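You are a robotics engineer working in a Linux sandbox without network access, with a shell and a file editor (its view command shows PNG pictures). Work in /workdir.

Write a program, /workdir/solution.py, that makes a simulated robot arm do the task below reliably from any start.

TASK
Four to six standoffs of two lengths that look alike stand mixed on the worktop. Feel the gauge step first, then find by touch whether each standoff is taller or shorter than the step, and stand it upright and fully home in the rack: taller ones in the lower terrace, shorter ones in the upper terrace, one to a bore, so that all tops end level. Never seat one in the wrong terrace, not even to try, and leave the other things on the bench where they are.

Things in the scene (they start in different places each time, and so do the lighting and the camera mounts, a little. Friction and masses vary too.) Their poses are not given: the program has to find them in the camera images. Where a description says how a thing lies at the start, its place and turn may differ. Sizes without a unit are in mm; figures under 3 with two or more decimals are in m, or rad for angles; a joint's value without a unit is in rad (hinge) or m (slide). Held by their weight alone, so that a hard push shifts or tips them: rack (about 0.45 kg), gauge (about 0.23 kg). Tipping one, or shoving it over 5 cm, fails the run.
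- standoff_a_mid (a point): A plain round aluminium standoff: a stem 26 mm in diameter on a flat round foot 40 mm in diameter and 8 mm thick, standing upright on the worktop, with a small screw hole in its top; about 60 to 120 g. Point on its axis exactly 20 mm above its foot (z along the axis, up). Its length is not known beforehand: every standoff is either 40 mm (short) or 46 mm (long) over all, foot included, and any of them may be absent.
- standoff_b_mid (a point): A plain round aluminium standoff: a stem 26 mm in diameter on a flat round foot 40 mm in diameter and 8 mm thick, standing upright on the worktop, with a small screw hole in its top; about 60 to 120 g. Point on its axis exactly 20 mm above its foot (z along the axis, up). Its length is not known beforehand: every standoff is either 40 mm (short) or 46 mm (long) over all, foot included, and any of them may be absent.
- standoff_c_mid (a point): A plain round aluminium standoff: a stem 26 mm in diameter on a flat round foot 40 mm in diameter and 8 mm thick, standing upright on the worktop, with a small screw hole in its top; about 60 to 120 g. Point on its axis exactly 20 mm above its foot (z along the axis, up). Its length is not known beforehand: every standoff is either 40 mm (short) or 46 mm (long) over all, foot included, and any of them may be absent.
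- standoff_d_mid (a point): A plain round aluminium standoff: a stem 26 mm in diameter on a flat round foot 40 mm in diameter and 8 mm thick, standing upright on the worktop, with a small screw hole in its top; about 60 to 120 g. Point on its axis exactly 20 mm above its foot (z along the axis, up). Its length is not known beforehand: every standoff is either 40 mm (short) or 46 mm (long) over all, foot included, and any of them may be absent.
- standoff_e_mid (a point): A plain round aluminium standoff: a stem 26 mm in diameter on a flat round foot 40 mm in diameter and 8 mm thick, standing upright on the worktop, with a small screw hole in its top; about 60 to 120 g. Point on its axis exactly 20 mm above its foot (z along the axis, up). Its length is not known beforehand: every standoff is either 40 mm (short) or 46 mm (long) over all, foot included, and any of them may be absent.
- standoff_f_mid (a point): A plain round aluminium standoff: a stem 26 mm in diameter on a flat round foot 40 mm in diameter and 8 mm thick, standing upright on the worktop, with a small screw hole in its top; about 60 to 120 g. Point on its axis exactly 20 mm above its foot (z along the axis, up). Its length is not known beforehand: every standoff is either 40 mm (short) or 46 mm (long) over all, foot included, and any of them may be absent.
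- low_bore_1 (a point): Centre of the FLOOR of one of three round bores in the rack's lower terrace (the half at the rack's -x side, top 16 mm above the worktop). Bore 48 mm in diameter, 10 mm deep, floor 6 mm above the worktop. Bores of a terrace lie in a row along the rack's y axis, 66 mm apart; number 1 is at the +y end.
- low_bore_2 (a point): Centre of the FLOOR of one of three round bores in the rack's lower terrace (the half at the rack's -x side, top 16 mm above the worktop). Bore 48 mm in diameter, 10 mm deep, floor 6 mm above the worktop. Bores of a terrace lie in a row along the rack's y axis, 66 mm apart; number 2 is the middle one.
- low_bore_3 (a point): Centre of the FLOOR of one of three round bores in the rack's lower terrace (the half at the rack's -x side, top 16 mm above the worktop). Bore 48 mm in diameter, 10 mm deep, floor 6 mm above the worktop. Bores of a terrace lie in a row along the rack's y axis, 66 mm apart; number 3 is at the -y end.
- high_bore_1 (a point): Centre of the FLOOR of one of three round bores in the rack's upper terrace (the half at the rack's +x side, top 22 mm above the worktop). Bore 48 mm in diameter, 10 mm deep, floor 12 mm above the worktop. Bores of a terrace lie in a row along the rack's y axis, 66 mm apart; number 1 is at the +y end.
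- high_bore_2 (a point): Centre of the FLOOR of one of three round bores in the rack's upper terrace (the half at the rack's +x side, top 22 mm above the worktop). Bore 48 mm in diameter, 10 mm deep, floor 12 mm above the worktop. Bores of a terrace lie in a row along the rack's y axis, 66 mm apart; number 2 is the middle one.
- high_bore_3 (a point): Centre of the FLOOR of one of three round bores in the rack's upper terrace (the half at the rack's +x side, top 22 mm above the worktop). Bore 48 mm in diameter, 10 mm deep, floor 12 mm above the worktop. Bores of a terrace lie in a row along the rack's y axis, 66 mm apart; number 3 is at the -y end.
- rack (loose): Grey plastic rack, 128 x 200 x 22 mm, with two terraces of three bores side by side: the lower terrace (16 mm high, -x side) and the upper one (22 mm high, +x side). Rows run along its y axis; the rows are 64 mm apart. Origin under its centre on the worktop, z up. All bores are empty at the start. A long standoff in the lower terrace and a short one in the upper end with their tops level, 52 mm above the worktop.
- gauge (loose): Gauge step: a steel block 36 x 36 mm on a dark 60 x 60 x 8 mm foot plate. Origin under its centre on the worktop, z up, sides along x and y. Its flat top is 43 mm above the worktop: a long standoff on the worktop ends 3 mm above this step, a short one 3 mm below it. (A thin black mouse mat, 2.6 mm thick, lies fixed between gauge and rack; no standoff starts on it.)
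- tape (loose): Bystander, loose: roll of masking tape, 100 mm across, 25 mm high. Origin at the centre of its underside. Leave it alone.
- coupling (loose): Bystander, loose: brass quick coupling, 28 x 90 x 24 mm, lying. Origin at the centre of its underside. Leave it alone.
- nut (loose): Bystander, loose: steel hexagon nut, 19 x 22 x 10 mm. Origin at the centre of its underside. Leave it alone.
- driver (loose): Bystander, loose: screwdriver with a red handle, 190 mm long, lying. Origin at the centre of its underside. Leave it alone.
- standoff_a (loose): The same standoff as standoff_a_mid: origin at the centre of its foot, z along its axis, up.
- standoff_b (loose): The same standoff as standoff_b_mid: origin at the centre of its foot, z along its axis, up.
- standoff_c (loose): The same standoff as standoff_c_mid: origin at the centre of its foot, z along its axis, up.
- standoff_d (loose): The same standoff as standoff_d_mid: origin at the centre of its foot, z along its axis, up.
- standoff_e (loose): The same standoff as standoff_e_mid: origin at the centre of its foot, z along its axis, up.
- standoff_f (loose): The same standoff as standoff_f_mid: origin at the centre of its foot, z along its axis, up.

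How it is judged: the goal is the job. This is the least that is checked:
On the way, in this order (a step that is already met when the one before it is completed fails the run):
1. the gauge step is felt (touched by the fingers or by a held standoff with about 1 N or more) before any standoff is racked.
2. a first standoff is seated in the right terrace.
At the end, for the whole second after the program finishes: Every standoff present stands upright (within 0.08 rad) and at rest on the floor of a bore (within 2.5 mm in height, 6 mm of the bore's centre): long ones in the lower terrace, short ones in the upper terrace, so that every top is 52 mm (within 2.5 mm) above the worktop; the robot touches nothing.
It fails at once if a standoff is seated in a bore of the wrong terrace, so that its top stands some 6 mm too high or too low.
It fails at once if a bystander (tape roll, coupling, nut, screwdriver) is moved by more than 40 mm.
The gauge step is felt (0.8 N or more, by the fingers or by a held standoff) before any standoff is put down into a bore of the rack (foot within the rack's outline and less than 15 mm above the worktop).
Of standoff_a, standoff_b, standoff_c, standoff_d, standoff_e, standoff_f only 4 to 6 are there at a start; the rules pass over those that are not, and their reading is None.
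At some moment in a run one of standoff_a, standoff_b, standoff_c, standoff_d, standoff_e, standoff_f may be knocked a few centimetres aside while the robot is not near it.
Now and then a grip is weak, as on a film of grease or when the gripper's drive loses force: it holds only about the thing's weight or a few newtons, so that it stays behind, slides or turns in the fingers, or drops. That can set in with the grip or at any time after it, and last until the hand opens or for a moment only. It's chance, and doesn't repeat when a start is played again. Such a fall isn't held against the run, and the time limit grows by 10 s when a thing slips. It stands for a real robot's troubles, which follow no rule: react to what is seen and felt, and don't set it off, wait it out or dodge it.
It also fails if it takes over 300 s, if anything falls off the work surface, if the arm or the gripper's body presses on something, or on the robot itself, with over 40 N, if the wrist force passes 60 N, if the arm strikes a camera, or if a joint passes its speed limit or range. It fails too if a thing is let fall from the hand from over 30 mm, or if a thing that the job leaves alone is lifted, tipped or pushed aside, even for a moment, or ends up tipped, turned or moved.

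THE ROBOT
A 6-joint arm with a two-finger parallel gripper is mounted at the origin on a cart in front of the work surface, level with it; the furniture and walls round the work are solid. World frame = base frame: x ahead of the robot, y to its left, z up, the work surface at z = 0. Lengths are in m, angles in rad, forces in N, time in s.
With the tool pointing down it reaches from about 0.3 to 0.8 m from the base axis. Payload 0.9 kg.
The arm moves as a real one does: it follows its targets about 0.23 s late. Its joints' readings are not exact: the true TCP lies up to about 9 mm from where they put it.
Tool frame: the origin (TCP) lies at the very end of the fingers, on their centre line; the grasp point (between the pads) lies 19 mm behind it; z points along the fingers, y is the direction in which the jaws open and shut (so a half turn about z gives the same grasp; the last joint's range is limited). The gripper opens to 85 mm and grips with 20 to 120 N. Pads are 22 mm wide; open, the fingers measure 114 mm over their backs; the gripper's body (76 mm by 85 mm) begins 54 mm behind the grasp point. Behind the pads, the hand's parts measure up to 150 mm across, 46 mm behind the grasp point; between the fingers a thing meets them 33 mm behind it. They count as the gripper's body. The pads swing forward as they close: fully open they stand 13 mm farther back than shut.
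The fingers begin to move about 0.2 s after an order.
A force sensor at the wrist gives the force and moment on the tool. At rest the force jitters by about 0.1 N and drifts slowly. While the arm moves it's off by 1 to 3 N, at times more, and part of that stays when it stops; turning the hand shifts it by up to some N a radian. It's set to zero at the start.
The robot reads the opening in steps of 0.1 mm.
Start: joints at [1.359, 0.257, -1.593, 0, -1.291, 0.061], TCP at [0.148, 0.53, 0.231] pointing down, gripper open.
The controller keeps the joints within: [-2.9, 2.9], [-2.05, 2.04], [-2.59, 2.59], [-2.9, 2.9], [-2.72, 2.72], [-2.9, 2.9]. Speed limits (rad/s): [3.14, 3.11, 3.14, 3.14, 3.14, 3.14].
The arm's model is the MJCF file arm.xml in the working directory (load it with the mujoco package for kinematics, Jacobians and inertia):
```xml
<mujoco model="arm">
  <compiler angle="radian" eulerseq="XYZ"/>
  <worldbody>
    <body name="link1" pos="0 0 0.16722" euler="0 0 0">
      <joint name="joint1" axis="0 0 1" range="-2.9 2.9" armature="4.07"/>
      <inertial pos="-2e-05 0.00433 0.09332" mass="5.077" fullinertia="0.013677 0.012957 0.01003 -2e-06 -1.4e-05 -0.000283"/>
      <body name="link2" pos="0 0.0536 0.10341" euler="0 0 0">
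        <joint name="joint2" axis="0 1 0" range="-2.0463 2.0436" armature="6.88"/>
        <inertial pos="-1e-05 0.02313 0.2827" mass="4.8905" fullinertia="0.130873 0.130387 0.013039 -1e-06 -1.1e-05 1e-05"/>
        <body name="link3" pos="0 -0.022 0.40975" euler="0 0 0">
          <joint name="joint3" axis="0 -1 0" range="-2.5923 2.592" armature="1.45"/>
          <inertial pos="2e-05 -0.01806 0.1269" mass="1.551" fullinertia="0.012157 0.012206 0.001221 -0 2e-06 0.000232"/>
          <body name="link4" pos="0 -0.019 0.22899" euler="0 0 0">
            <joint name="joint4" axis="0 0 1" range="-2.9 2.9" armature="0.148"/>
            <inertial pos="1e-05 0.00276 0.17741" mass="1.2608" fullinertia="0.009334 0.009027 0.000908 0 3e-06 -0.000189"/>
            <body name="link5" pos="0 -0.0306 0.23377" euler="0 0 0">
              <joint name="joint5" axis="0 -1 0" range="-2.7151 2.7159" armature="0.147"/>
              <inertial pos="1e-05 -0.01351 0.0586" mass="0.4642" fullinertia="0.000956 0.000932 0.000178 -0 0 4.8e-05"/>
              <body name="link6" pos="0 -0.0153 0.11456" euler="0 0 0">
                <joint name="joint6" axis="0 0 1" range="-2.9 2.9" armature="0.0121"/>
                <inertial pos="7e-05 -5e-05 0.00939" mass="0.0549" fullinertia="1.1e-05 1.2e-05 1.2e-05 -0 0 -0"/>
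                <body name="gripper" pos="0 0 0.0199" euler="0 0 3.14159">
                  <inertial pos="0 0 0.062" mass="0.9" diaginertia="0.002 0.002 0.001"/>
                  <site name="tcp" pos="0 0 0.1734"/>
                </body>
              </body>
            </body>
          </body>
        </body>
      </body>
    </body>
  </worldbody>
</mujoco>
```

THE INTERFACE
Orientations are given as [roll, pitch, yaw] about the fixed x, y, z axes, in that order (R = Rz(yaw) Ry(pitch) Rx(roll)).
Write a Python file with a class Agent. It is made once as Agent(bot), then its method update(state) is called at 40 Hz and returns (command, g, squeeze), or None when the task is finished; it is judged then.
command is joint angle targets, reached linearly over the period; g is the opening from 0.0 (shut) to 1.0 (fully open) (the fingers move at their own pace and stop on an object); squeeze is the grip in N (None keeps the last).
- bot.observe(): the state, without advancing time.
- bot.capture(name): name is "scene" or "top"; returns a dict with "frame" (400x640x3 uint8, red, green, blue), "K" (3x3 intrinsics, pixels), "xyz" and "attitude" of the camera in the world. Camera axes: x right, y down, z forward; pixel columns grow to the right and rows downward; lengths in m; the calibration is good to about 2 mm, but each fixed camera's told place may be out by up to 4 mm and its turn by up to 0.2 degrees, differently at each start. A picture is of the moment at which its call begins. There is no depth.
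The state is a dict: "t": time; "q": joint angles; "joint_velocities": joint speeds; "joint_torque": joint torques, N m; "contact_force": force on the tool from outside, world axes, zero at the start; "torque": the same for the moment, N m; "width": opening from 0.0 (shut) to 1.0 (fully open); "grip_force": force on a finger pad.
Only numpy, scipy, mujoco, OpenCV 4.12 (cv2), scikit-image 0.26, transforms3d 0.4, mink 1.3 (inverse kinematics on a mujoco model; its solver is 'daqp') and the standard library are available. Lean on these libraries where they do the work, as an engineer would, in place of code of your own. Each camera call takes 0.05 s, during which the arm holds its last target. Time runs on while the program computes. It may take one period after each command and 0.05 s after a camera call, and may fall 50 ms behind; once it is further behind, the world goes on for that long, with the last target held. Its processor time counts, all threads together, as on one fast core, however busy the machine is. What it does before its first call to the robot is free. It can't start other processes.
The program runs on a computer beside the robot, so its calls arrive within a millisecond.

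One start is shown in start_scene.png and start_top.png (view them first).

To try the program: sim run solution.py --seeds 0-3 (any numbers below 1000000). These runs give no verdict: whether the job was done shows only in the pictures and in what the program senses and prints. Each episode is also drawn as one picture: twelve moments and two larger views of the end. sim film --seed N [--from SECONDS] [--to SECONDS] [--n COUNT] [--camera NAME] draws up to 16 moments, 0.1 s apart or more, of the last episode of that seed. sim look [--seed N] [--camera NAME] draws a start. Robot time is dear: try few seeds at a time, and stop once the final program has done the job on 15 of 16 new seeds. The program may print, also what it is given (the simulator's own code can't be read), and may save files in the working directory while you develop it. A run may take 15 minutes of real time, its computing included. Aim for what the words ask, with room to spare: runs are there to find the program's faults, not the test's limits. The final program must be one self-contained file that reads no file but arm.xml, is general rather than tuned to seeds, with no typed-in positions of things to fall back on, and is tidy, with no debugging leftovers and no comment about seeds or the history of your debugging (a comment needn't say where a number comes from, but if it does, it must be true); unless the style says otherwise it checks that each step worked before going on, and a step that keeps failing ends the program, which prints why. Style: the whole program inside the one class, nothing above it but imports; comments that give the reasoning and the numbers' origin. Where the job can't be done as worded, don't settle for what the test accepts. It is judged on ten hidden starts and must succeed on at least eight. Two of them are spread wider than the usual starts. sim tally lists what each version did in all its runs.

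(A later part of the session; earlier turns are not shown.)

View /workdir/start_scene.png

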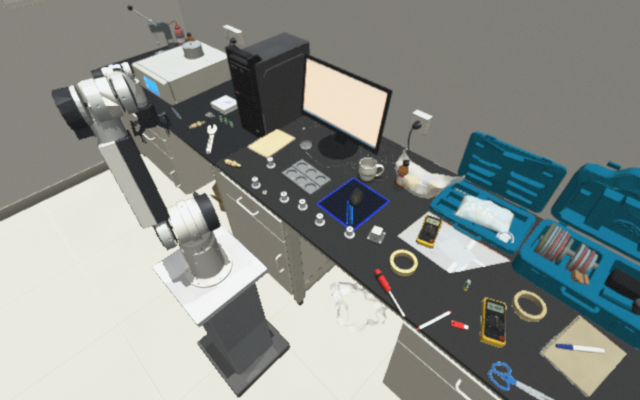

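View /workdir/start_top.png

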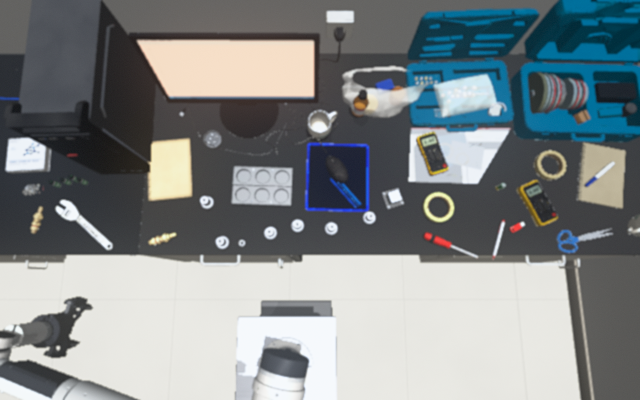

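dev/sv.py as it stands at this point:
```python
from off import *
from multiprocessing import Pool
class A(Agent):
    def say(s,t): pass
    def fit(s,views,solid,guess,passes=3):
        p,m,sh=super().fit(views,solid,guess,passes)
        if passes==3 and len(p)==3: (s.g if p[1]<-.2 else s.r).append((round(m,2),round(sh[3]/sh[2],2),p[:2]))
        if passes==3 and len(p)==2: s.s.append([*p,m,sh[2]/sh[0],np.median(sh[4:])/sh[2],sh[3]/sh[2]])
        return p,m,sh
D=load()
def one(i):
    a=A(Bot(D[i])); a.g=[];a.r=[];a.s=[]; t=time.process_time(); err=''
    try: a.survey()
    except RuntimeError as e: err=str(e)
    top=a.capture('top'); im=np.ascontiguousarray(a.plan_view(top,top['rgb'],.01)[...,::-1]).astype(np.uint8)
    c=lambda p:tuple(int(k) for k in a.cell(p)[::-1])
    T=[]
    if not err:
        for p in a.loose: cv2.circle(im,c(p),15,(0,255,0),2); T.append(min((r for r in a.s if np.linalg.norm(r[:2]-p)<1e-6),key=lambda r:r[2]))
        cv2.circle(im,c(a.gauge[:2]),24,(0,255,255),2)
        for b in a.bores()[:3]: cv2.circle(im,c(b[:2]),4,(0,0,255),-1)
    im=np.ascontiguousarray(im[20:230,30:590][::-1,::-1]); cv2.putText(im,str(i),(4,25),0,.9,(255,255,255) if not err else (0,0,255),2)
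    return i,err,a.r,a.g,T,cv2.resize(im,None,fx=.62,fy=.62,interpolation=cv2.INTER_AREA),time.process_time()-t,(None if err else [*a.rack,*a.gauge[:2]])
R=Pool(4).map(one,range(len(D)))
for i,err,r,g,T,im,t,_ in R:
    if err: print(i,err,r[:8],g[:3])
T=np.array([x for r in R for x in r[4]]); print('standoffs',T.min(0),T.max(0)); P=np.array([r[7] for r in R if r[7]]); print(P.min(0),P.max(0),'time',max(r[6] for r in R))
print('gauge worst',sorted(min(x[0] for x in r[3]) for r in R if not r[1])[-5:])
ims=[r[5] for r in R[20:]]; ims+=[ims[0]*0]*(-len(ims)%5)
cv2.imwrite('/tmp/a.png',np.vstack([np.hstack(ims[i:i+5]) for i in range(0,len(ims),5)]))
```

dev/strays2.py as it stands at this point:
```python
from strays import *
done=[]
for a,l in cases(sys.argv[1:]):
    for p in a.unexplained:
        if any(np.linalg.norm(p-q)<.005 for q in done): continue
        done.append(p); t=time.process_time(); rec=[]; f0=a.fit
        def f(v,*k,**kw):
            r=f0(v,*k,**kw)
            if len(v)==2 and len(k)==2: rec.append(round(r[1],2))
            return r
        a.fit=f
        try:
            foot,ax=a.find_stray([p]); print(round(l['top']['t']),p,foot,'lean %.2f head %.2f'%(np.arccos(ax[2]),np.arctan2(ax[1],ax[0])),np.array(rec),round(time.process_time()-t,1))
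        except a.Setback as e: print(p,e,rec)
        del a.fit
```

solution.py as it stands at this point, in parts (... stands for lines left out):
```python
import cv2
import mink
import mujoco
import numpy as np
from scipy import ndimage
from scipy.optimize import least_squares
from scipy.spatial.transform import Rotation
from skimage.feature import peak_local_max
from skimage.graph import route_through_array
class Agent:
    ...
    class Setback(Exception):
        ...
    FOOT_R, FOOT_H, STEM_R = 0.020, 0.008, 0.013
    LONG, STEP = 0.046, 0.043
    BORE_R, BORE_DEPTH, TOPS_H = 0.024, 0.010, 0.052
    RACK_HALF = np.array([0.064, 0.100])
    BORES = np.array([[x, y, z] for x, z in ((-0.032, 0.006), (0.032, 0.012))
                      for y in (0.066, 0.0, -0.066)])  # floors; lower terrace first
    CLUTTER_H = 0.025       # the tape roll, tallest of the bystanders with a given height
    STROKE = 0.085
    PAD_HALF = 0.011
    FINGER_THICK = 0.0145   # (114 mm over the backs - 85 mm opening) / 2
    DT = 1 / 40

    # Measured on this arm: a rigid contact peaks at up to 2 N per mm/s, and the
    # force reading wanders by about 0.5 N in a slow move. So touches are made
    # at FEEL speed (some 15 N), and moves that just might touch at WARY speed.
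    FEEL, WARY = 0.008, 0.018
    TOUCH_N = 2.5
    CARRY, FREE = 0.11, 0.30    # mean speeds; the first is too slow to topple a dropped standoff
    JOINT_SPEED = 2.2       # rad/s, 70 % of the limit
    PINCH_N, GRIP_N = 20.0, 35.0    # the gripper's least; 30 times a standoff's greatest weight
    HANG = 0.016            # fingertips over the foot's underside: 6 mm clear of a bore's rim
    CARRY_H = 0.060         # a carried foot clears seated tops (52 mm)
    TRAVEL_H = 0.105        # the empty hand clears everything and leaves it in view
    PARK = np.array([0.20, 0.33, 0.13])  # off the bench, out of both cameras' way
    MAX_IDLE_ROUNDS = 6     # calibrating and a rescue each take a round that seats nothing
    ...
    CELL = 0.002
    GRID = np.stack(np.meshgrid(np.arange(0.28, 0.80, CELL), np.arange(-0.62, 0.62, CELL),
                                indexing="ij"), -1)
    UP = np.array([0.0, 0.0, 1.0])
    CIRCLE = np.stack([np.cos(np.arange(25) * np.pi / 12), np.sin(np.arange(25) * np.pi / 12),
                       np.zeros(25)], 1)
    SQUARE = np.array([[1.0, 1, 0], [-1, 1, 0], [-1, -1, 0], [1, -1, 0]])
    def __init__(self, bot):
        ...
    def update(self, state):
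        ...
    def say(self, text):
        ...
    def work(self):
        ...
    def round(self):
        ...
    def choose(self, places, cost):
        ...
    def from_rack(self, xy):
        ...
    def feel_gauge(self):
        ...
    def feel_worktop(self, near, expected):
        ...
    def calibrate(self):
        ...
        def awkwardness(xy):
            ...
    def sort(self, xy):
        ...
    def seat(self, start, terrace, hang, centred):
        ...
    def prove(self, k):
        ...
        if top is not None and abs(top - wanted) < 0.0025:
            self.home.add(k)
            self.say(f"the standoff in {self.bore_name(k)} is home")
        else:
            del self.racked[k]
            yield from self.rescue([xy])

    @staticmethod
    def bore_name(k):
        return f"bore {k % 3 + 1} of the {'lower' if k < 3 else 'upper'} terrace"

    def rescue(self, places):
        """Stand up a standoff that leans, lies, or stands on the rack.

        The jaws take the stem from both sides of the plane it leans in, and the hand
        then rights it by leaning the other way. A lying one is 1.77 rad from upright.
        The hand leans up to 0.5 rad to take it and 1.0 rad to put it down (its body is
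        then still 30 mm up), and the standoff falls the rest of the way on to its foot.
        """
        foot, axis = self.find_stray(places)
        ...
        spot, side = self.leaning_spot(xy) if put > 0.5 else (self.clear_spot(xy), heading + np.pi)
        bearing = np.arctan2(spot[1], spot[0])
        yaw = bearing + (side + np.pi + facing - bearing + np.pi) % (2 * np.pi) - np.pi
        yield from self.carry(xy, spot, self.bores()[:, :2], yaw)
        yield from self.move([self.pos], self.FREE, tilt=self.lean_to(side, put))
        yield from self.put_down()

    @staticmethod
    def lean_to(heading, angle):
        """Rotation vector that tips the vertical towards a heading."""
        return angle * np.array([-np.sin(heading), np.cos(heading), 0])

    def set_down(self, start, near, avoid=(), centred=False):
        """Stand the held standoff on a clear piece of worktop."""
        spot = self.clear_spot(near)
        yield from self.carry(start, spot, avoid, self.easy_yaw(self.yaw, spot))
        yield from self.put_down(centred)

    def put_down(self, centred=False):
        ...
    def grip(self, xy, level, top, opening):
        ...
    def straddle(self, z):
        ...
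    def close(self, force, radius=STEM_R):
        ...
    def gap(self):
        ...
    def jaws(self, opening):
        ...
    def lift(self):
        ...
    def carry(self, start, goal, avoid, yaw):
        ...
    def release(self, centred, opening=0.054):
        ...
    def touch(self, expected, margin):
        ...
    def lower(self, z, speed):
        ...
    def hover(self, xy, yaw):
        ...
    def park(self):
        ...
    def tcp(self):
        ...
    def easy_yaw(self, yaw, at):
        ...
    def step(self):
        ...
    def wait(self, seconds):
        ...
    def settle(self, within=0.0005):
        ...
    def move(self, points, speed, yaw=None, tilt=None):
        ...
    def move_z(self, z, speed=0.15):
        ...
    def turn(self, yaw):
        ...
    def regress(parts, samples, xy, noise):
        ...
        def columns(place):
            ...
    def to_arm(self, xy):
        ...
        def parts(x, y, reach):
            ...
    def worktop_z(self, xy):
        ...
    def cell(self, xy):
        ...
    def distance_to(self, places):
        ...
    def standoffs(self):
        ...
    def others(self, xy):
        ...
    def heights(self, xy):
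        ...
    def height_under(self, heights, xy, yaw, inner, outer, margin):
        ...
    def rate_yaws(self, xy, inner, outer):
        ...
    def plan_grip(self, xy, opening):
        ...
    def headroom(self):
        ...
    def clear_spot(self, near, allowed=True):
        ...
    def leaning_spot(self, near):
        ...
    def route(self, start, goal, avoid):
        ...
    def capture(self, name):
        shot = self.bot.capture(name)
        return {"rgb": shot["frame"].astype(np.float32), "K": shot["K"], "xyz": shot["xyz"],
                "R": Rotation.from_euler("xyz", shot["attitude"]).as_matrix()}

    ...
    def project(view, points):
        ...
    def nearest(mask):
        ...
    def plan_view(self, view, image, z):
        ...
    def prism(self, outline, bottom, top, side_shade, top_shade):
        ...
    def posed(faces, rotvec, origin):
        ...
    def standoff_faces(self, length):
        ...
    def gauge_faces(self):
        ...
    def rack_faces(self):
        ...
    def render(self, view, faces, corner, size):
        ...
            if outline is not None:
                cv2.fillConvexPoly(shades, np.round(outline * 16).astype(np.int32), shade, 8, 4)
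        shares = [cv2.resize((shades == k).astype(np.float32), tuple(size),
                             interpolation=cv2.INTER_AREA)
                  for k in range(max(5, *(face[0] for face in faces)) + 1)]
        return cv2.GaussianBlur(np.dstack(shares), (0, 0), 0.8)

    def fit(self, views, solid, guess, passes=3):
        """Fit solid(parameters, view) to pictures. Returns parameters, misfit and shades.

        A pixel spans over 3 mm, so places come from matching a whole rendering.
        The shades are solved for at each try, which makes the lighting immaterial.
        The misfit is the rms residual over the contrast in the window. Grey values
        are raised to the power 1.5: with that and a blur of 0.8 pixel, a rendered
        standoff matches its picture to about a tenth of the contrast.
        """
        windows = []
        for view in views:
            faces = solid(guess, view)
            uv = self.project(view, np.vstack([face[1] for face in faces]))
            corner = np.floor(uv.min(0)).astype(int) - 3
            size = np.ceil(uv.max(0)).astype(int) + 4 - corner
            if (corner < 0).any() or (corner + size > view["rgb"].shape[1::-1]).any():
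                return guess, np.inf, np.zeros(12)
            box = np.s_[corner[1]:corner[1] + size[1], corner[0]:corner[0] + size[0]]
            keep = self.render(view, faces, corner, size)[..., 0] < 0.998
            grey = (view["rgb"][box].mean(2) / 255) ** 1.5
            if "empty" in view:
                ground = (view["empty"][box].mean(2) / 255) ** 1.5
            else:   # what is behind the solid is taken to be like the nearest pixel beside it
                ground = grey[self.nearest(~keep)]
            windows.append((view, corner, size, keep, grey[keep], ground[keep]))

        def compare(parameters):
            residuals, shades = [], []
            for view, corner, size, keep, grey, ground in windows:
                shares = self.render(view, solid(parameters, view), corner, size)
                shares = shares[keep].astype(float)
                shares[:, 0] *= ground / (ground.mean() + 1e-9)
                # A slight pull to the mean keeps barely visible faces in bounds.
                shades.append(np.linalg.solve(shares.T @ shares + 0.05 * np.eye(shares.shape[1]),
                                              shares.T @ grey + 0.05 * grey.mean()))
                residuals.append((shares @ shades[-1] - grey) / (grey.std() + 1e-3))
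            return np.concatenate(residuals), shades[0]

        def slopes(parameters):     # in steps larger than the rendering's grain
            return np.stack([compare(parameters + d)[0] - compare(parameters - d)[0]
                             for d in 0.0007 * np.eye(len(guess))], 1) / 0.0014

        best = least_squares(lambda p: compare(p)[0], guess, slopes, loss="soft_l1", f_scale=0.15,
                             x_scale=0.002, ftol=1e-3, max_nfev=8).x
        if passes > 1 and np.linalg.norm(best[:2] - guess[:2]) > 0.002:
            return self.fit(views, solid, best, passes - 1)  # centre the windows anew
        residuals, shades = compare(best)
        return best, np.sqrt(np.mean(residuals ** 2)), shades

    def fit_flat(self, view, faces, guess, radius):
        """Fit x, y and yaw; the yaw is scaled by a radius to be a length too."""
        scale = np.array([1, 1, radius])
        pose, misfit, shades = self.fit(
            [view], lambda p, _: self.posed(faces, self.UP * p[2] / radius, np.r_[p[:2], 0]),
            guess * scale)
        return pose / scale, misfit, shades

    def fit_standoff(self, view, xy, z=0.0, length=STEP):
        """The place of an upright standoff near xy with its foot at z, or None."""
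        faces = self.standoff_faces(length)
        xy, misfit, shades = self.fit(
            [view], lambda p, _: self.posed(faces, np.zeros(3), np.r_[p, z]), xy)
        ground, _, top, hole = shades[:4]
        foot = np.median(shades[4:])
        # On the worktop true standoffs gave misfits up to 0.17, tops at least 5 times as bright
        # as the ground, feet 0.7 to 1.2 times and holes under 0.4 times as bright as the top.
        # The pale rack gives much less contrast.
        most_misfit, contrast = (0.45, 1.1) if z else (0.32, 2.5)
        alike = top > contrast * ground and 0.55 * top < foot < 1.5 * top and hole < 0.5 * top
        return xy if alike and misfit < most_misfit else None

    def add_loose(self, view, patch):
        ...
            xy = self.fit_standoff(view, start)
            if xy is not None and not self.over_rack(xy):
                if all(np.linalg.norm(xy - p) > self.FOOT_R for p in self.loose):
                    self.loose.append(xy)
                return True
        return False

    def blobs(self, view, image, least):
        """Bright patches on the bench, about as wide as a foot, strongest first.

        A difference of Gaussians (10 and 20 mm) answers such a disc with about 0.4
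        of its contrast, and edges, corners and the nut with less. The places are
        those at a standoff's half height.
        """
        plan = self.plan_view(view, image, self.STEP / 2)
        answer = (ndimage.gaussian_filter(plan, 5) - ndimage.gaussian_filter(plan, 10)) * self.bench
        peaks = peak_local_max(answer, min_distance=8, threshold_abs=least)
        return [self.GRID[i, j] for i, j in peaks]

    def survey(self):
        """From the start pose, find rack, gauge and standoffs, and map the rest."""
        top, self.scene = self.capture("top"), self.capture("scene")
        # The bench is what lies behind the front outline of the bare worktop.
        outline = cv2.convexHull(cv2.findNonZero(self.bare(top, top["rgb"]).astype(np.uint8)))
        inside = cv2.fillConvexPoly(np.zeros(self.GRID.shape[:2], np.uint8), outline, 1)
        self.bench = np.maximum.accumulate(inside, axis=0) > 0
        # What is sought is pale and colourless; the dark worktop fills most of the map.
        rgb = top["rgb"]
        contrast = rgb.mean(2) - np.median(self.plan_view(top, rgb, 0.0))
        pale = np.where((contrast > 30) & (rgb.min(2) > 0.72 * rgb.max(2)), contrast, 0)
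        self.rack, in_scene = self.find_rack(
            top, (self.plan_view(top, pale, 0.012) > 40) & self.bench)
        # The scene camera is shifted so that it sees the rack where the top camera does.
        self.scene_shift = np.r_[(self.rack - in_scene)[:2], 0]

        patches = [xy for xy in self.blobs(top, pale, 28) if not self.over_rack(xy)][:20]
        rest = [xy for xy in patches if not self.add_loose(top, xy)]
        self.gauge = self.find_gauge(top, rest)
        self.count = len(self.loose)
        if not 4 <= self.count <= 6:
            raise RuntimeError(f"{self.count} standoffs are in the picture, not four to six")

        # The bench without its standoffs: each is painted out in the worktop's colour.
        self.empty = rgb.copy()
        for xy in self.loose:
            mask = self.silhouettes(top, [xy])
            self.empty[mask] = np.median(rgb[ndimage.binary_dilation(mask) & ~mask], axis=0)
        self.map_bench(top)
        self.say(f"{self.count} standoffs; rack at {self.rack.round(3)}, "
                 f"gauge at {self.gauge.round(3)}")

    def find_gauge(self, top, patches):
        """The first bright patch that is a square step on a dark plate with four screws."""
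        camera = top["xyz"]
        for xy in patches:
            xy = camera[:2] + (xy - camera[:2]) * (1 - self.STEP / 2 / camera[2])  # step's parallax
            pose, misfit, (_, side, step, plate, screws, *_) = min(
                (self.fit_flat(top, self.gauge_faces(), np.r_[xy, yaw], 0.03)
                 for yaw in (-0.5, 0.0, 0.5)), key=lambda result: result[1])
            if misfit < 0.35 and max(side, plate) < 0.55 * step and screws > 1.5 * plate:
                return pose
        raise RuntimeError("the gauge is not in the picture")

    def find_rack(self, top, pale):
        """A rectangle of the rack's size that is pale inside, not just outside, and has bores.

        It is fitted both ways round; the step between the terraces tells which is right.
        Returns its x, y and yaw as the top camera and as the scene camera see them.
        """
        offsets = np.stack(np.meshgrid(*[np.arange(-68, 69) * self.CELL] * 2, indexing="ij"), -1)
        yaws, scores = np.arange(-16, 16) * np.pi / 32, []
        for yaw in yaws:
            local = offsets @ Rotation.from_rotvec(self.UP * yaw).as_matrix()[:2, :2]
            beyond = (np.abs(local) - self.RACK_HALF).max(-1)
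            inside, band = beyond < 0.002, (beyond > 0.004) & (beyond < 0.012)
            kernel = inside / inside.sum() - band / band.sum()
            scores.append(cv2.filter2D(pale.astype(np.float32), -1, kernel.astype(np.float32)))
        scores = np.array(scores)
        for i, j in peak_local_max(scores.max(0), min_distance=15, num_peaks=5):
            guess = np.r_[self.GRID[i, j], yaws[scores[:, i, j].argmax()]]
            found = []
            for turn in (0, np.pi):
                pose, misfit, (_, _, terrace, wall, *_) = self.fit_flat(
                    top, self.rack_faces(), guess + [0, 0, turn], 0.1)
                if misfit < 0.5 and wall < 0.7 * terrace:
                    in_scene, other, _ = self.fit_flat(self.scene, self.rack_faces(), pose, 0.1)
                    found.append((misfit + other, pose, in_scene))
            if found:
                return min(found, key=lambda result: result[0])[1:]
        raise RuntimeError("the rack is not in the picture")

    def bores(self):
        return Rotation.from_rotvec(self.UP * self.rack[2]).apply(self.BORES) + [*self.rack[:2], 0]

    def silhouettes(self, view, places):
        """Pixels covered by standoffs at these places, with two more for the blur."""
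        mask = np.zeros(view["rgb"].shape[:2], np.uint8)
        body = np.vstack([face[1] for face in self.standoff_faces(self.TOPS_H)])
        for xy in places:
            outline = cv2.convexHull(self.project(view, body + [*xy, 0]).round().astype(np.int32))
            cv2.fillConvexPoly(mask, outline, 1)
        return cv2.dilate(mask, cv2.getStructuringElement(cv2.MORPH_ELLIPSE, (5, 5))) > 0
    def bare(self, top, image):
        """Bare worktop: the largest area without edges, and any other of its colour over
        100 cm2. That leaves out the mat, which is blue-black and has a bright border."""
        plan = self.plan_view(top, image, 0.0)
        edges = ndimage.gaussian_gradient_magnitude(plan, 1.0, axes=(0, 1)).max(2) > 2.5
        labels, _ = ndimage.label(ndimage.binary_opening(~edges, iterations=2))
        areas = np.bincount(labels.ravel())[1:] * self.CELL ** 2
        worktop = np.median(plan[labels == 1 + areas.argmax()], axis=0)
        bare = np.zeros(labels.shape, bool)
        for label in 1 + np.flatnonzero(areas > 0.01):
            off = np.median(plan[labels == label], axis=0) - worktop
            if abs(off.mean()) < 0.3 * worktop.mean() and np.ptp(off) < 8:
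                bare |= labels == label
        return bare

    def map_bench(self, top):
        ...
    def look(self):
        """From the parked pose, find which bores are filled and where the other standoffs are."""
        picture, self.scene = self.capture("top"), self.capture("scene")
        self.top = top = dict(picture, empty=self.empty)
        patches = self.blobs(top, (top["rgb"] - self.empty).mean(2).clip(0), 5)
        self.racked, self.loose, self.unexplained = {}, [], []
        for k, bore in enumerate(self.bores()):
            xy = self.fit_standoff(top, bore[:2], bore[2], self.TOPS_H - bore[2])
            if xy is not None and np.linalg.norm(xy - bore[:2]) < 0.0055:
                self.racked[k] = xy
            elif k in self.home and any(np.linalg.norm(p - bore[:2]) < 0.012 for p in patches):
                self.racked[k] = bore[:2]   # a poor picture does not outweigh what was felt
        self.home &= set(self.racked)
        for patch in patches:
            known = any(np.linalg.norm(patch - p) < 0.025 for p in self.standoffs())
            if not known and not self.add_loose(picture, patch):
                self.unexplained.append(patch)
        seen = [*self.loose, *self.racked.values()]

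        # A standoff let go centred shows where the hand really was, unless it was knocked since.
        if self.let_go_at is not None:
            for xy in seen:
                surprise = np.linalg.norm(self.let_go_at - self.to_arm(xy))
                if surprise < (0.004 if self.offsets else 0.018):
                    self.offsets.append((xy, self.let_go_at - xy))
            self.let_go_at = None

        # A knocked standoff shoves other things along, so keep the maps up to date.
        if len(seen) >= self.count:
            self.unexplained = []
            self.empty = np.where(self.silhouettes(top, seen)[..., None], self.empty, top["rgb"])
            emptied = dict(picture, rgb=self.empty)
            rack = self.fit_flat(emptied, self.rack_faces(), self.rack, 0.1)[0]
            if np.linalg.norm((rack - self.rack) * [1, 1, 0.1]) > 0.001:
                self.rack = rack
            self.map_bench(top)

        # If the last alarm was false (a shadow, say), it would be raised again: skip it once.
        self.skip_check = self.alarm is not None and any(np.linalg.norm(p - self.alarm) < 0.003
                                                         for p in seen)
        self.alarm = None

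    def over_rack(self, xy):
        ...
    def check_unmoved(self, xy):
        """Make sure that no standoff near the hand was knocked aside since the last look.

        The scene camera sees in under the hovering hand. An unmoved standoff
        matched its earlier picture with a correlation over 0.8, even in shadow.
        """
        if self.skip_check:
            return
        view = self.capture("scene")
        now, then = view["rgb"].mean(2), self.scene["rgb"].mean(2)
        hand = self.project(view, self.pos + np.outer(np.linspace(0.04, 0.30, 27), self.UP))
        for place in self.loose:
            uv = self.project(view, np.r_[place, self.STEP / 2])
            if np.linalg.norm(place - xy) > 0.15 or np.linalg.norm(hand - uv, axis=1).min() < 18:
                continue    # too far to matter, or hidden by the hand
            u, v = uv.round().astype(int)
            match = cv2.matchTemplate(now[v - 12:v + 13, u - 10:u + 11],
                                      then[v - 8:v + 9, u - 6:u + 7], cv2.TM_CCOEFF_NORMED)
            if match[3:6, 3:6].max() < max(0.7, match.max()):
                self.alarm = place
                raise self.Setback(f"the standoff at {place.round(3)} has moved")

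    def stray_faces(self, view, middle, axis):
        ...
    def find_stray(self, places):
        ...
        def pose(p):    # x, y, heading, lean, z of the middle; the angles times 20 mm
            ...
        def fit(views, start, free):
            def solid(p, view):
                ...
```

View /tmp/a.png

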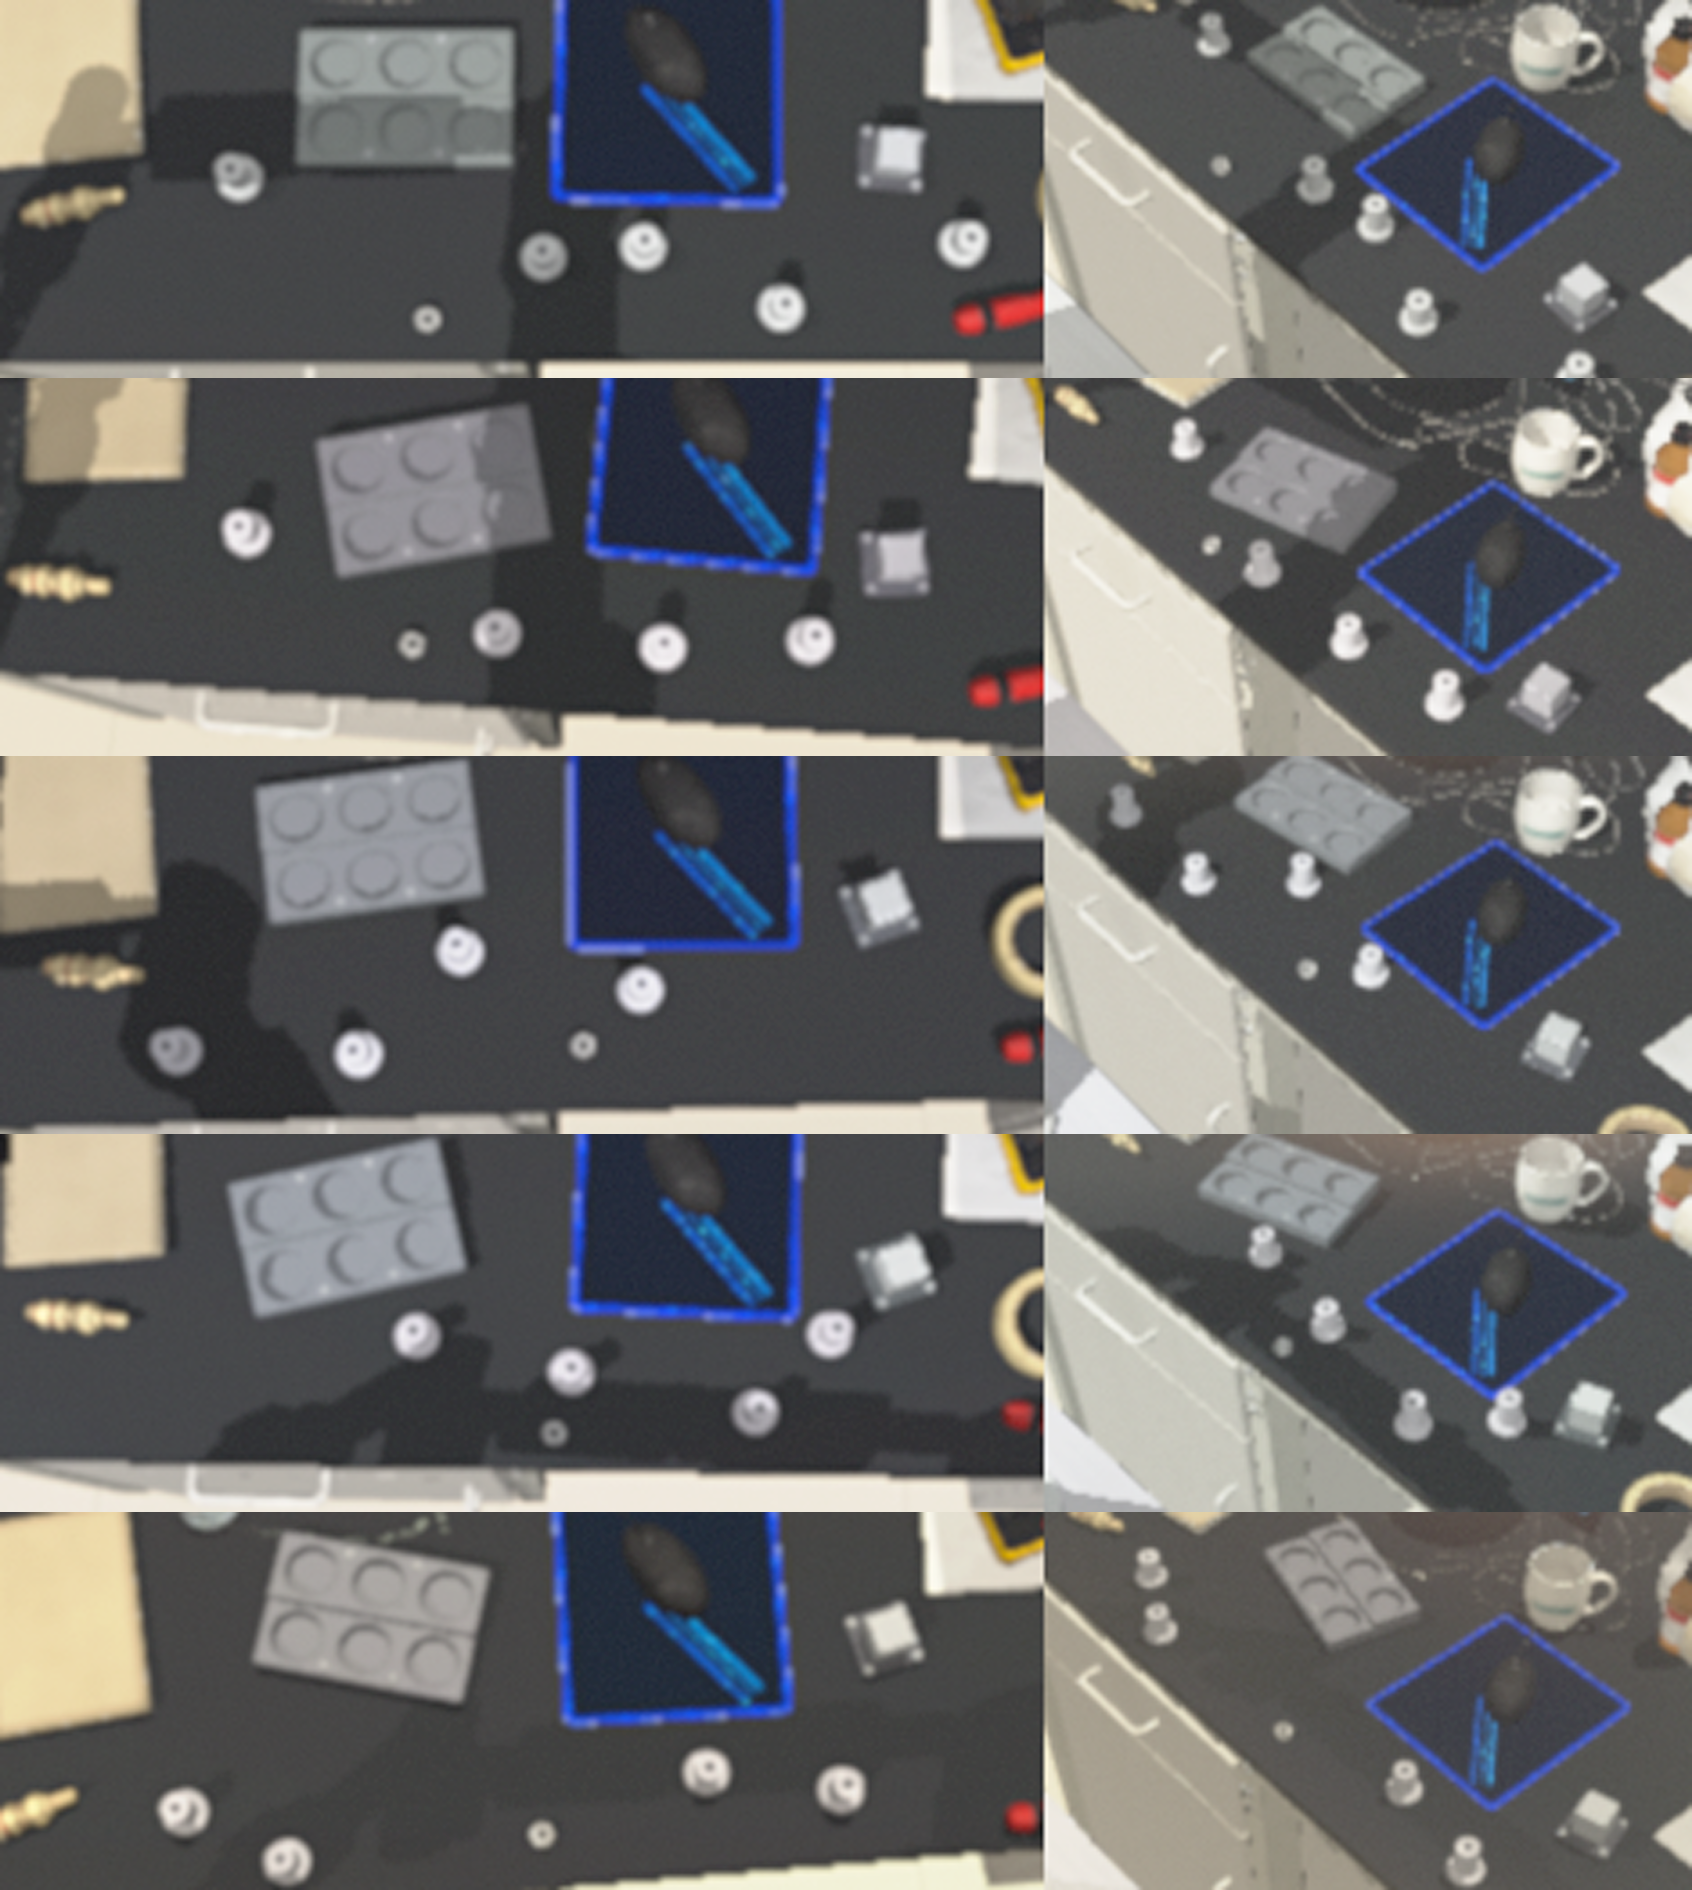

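```bash
cd /workdir; cp solution.py dev/v2.py; python3 - <<'E'
s=open('solution.py').read()
def rep(a,b):
    global s
    assert s.count(a)==1,a
    s=s.replace(a,b)
def between(a,b,new):
    global s
    i=s.index(a); j=s.index(b,i) if b else len(s); s=s[:i]+new+s[j:]

# --- shadows out of large fits
rep("def fit(self, views, solid, guess, passes=3):","def fit(self, views, solid, guess, shadowed=False, passes=3):")
rep("self.fit(views, solid, best, passes - 1)  # centre","self.fit(views, solid, best, shadowed, passes - 1)  # centre")
rep('''            keep = self.render(view, faces, corner, size)[..., 0] < 0.998
            grey = (view["rgb"][box].mean(2) / 255) ** 1.5
''','''            outside = self.render(view, faces, corner, size)[..., 0]
            keep = outside < 0.998
            grey = (view["rgb"][box].mean(2) / 255) ** 1.5
            if shadowed:
                # The arm's shadow may cross a large solid. A median over 7 pixels follows
                # the shadow but not the solid's thin lines, so it can be divided out.
                light = ndimage.median_filter(grey[self.nearest(outside < 0.01)], 7)
                grey = grey * np.median(light) / (light + 1e-3)
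''')
between("    def fit_flat","    def fit_standoff",'''    def fit_flat(self, view, faces, guess, radius, shadowed=False):
        """Fit x, y and yaw; the yaw is scaled by a radius to be a length too."""
        scale = np.array([1, 1, radius])
        pose, misfit, shades = self.fit(
            [view], lambda p, _: self.posed(faces, self.UP * p[2] / radius, np.r_[p[:2], 0]),
            guess * scale, shadowed)
        return pose / scale, misfit, shades

    def fit_rack(self, view, guess):
        return self.fit_flat(view, self.rack_faces(), guess, 0.1, shadowed=True)

''')
rep("rack = self.fit_flat(emptied, self.rack_faces(), self.rack, 0.1)[0]","rack = self.fit_rack(emptied, self.rack)[0]")
rep('''        return {"rgb": shot["frame"].astype(np.float32), "K": shot["K"], "xyz": shot["xyz"],
''','''        return {"rgb": shot["frame"].astype(np.float32), "K": shot["K"], "xyz": shot["xyz"],
''')
rep('''    @staticmethod
    def project(''','''    @staticmethod
    def log_grey(rgb):
        """In this measure a thing stands out from its ground alike in light and in shadow."""
        return np.log(rgb.mean(2) + 10)

    @staticmethod
    def project(''')

between("    def blobs(self","    def bores(self)",'''    def blobs(self, view, image, least):
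        """Bright patches within reach, about as wide as a foot, strongest first.

        A difference of Gaussians (10 and 20 mm) answers such a disc with about 0.4
        of its contrast, and edges, corners and the nut with less. The places are
        those at a standoff's half height.
        """
        plan = self.plan_view(view, image, self.STEP / 2)
        answer = ndimage.gaussian_filter(plan, 5) - ndimage.gaussian_filter(plan, 10)
        peaks = peak_local_max(answer, min_distance=8, threshold_abs=least)
        return [self.GRID[i, j] for i, j in peaks
                if self.bench[i, j] and np.hypot(*self.GRID[i, j]) < self.REACH]

    def survey(self):
        """Find rack, gauge and standoffs, and map the rest."""
        top, self.scene = self.capture("top"), self.capture("scene")
        # The bench is what lies behind the front outline of the bare worktop.
        outline = cv2.convexHull(cv2.findNonZero(self.bare(top, top["rgb"]).astype(np.uint8)))
        inside = cv2.fillConvexPoly(np.zeros(self.GRID.shape[:2], np.uint8), outline, 1)
        self.bench = np.maximum.accumulate(inside, axis=0) > 0
        self.rack, in_scene = self.find_rack(top)
        # The scene camera is shifted so that it sees the rack where the top camera does.
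        self.scene_shift = np.r_[(self.rack - in_scene)[:2], 0]

        self.loose, self.count, self.empty = [], 0, top["rgb"].copy()
        self.gauge = self.find_gauge(top, self.sweep(top))
        if not 4 <= self.count <= 6:
            raise self.Setback(f"{self.count} standoffs are in the picture, not four to six")
        self.say(f"{self.count} standoffs; rack at {self.rack.round(3)}, "
                 f"gauge at {self.gauge.round(3)}")

    def sweep(self, top):
        """Search the whole bench for standoffs not yet counted. Returns the other patches.

        They are painted out of `empty`, the picture of the bench without standoffs.
        """
        known = len(self.loose)
        patches = [xy for xy in self.blobs(top, self.log_grey(top["rgb"]), 0.2)
                   if not self.over_rack(xy)][:20]
        rest = [xy for xy in patches if not self.add_loose(top, xy)]
        for xy in self.loose[known:]:
            mask = self.silhouettes(top, [xy])
            self.empty[mask] = np.median(top["rgb"][ndimage.binary_dilation(mask) & ~mask], axis=0)
            self.count += 1
        return rest

    def find_gauge(self, top, patches):
        """The bright patch most like a square step on a dark plate with four screws."""
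        camera, best = top["xyz"], (0.45, None)
        for xy in patches[:8]:
            xy = camera[:2] + (xy - camera[:2]) * (1 - self.STEP / 2 / camera[2])  # step's parallax
            for yaw in (-0.5, 0.0, 0.5):
                pose, misfit, (_, _, step, plate, screws, *_) = self.fit_flat(
                    top, self.gauge_faces(), np.r_[xy, yaw], 0.03)
                if misfit < best[0] and plate < 0.55 * step and screws > 1.5 * plate:
                    best = misfit, pose
            if best[0] < 0.2:   # the true gauge typically gives 0.1
                break
        if best[1] is None:
            raise self.Setback("the gauge is not in the picture")
        return best[1]

    def find_rack(self, top):
        """The rack's x, y and yaw as the top camera and as the scene camera see them.

        Rectangles of its size that are brighter inside than just outside are
        fitted both ways round, and the one that suits both pictures best is taken.
        """
        plan = self.plan_view(top, self.log_grey(top["rgb"]), 0.012)
        offsets = np.stack(np.meshgrid(*[np.arange(-68, 69) * self.CELL] * 2, indexing="ij"), -1)
        yaws, scores = np.arange(-16, 16) * np.pi / 32, []
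        for yaw in yaws:
            local = offsets @ Rotation.from_rotvec(self.UP * yaw).as_matrix()[:2, :2]
            beyond = (np.abs(local) - self.RACK_HALF).max(-1)
            inside, band = beyond < 0.002, (beyond > 0.004) & (beyond < 0.012)
            kernel = inside / inside.sum() - band / band.sum()
            scores.append(cv2.filter2D(plan, -1, kernel.astype(np.float32)) * self.bench)
        scores, found = np.array(scores), []
        for i, j in peak_local_max(scores.max(0), min_distance=25, num_peaks=4):
            guess = np.r_[self.GRID[i, j], yaws[scores[:, i, j].argmax()]]
            for turn in (0, np.pi):
                pose, misfit, (ground, _, terrace, *_) = self.fit_rack(top, guess + [0, 0, turn])
                if misfit < 0.5 and terrace > 1.5 * ground:
                    in_scene, other, _ = self.fit_rack(self.scene, pose)
                    found.append((misfit + other, pose, in_scene))
        if not found:
            raise self.Setback("the rack is not in the picture")
        return min(found, key=lambda result: result[0])[1:]

''')
rep('''        self.say(f"{self.count} standoffs; rack''','''        self.map_bench(top)
        self.say(f"{self.count} standoffs; rack''')
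rep("    STROKE = 0.085\n","    REACH = 0.78            # a little short of the arm's 0.8 m\n    STROKE = 0.085\n")
rep('''        """Bare worktop: the largest area without edges, and any other of its colour over
        100 cm2. That leaves out the mat, which is blue-black and has a bright border."""
''','''        """Bare worktop: the largest area without edges, and any other over 100 cm2 that has
        its hue, in light or shadow. That leaves out the mat, blue-black in a bright border."""
''')
between("            off = np.median(plan[labels == label]","                bare |=",'''            colour = np.median(plan[labels == label], axis=0)
            light = colour.mean() / worktop.mean()
            if 0.55 < light < 1.6 and np.ptp(colour - light * worktop) < 7:
''')
rep('''self.blobs(top, (top["rgb"] - self.empty).mean(2).clip(0), 5)''','''self.blobs(top, (self.log_grey(top["rgb"]) - self.log_grey(self.empty)).clip(0),
                             0.03)''')
rep('''view["rgb"].mean(2), self.scene["rgb"].mean(2)''','''self.log_grey(view["rgb"]), self.log_grey(self.scene["rgb"])''')
open('solution.py','w').write(s)
E
python3 - <<'E'
s=open('/workdir/dev/sv.py').read()
s=s.replace("def fit(s,views,solid,guess,passes=3):","def fit(s,views,solid,guess,sh_=False,passes=3):").replace("super().fit(views,solid,guess,passes)","super().fit(views,solid,guess,sh_,passes)").replace("(s.g if p[1]<-.2 else s.r)","(s.r if sh_ else s.g)").replace("except RuntimeError as e","except a.Setback as e")
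s=s.replace("(round(m,2),round(sh[3]/sh[2],2),p[:2])","(round(float(m),2),p[:3])")
s+='''
import v2
class O(v2.Agent):
    def say(s,t): pass
def old(i):
    a=O(Bot(D[i]))
    try: a.survey(); return a.rack,len(a.loose),a.gauge[:2]
    except RuntimeError: return None
import os
if not os.path.exists('/tmp/old.pkl'): pickle.dump(Pool(4).map(old,range(len(D))),open('/tmp/old.pkl','wb'))
Q=pickle.load(open('/tmp/old.pkl','rb')); dd=[]
for r,q in zip(R,Q):
    if r[7] and q:
        d=(np.array(r[7])-np.r_[q[0],q[2]])*1e3; dd.append(d)
        if len(r[4])!=q[1] or abs(d[[0,1,3,4]]).max()>1 or abs(d[2])>10: print('DIFF',r[0],d,len(r[4]),q[1])
    elif r[7]: print('new',r[0],np.array(r[7]),len(r[4]),r[2][:8],np.array(r[4]))
print(np.mean(dd,0),np.std(dd,0))
'''
open('/workdir/dev/sv.py','w').write(s)
E
OMP_NUM_THREADS=1 python3 dev/sv.py
```

```text
standoffs [ 0.381 -0.444  0.058  4.608  0.573 -0.239] [ 0.568  0.401  0.275 13.056  1.197  0.443]
[ 0.51   0.054 -1.558  0.445 -0.442] [ 0.651  0.416  1.675  0.595 -0.296] time 8.289343475999999
gauge worst [0.15, 0.16, 0.17, 0.18, 0.2]
DIFF 1 [  38.782  222.419 1840.022    0.002   -0.026] 5 5
DIFF 2 [  58.846  254.325 1578.401    0.048    0.013] 6 6
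DIFF 7 [  43.026  351.145 1484.174   -0.003    0.049] 5 5
DIFF 9 [  52.758  346.379 1699.399    0.027   -0.03 ] 6 6
DIFF 11 [  35.086  270.306 1430.345   -0.121   -0.007] 4 4
DIFF 12 [ 117.602  235.698 1788.361   -0.023   -0.017] 6 6
DIFF 16 [ 135.243  235.282 1441.005   -0.014   -0.017] 5 5
DIFF 17 [  54.984  214.338 1820.76     0.024    0.012] 6 6
DIFF 19 [  48.156  261.932 1805.286    0.047    0.033] 6 6
new 20 [ 0.597  0.077 -0.008  0.538 -0.381] 5 [(0.22, array([ 0.597,  0.077, -0.001])), (0.3, array([ 0.603,  0.085, -0.001])), (0.35, array([0.598, 0.078, 0.315])), (0.65, array([0.602, 0.08 , 0.316])), (0.35, array([0.64 , 0.406, 0.16 ])), (0.32, array([0.643, 0.412, 0.168])), (0.33, array([0.64 , 0.41 , 0.472])), (0.32, array([0.642, 0.414, 0.472]))] [[ 0.455 -0.146  0.075  9.846  0.964 -0.066]
 [ 0.397 -0.273  0.077  9.838  0.996 -0.015]
 [ 0.456 -0.444  0.11  10.639  1.01  -0.038]
 [ 0.445 -0.054  0.067  8.683  0.964 -0.044]
 [ 0.522  0.232  0.18   5.332  1.143  0.023]]
new 25 [ 0.549  0.09   0.257  0.511 -0.347] 4 [(0.23, array([0.549, 0.09 , 0.026])), (0.31, array([0.55 , 0.094, 0.025])), (0.3, array([0.551, 0.09 , 0.34 ])), (0.47, array([0.554, 0.095, 0.344])), (0.71, array([0.602, 0.435, 0.008])), (0.52, array([0.598, 0.432, 0.322])), (0.39, array([ 0.665, -0.522, -0.003])), (0.65, array([ 0.662, -0.525,  0.308]))] [[ 0.417 -0.136  0.058 11.217  1.035  0.068]
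 [ 0.433 -0.271  0.105  9.288  0.998 -0.089]
 [ 0.496  0.261  0.149 11.84   0.893  0.012]
 [ 0.419  0.018  0.087  7.677  1.014 -0.021]]
DIFF 27 [  33.955  298.353 1846.576    0.       0.   ] 6 6
DIFF 28 [  82.342  318.387 1535.687    0.033   -0.052] 4 4
DIFF 29 [  66.322  299.427 1544.764    0.       0.   ] 6 6
DIFF 32 [  36.346  260.124 1525.322    0.099    0.057] 4 4
DIFF 34 [  31.445  264.999 1487.518   -0.047    0.029] 5 5
DIFF 35 [  34.526  229.633 1601.613   -0.036    0.073] 4 4
DIFF 36 [  33.938  323.912 1819.716   -0.033    0.032] 4 4
DIFF 37 [  63.674  312.055 1533.17     0.       0.   ] 4 4
DIFF 39 [  31.476  270.455 1840.866   -0.041   -0.001] 6 6
DIFF 40 [ 122.562  268.445 1847.705    0.033    0.016] 5 5
DIFF 41 [  42.744  209.709 1726.762    0.       0.   ] 5 5
DIFF 42 [   24.305   260.077 -1443.108     0.037     0.003] 5 5
DIFF 43 [   32.398   286.381 -1854.066     0.022    -0.015] 4 4
DIFF 44 [ 138.033  307.753 1932.641    0.042   -0.028] 4 4
DIFF 45 [  29.938  258.413 1905.601    0.11     0.049] 5 5
DIFF 47 [  30.497  285.391 1418.553    0.006    0.002] 6 6
DIFF 49 [  40.977  264.009 1866.838   -0.03    -0.065] 5 5
DIFF 50 [  40.934  239.631 1690.395    0.       0.   ] 6 6
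DIFF 52 [  27.03   241.001 1767.379    0.042    0.017] 6 6
DIFF 54 [  28.055  255.447 1682.236   -0.105    0.064] 6 6
new 55 [ 0.611  0.123  0.109  0.532 -0.355] 4 [(0.23, array([0.611, 0.123, 0.011])), (0.34, array([0.617, 0.14 , 0.01 ])), (0.31, array([0.612, 0.124, 0.326])), (0.49, array([0.605, 0.131, 0.323])), (0.31, array([ 0.645,  0.398, -0.147])), (0.43, array([ 0.648,  0.409, -0.147])), (0.25, array([0.643, 0.401, 0.167])), (0.34, array([0.647, 0.42 , 0.166]))] [[ 0.41   0.134  0.098 10.091  1.008  0.025]
 [ 0.504  0.039  0.108  8.883  0.963 -0.003]
 [ 0.462 -0.128  0.069 10.231  1.014  0.103]
 [ 0.418  0.301  0.081  8.415  1.003 -0.016]]
DIFF 58 [  68.178  344.313 1430.99     0.       0.   ] 6 6
DIFF 60 [  36.614  230.446 1721.342    0.027    0.043] 5 5
DIFF 61 [  57.249  265.73  1399.182   -0.025    0.042] 6 6
DIFF 63 [  25.068  290.438 1941.201    0.026    0.037] 4 4
DIFF 64 [  26.534  260.562 1386.041    0.       0.   ] 5 5
DIFF 65 [   52.577   348.649 -1726.738     0.018     0.008] 4 4
DIFF 66 [  84.322  283.521 1592.116    0.032    0.01 ] 4 4
DIFF 68 [  44.532  293.66  1953.06     0.011    0.007] 5 5
DIFF 69 [  90.093  266.371 1712.146   -0.01    -0.02 ] 4 4
DIFF 71 [   86.727   293.226 -1461.468     0.        0.   ] 6 6
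DIFF 73 [  33.423  352.938 1661.076    0.       0.   ] 5 5
DIFF 74 [  49.609  353.046 1678.181    0.       0.   ] 5 5
DIFF 76 [  54.926  338.377 1641.76    -0.091    0.077] 6 6
DIFF 78 [  78.562  323.491 1770.748    0.       0.   ] 4 4
new 79 [ 0.641  0.402 -1.469  0.548 -0.37 ] 4 [(0.25, array([0.576, 0.154, 0.026])), (0.35, array([0.574, 0.159, 0.024])), (0.31, array([0.577, 0.155, 0.341])), (0.52, array([0.572, 0.156, 0.347])), (0.31, array([ 0.641,  0.402, -0.147])), (0.25, array([ 0.638,  0.409, -0.157])), (0.28, array([0.641, 0.405, 0.167])), (0.31, array([0.636, 0.408, 0.166]))] [[ 0.443 -0.062  0.093 11.738  0.682 -0.057]
 [ 0.474  0.085  0.109 10.734  0.573 -0.065]
 [ 0.485 -0.306  0.081  8.439  1.005 -0.002]
 [ 0.409 -0.236  0.275 12.011  0.778 -0.047]]
DIFF 80 [  61.114  293.585 1655.437    0.       0.   ] 5 5
[ 31.418 160.928 786.013   0.      0.007] [ 34.784 142.392 996.058   0.045   0.038]
```

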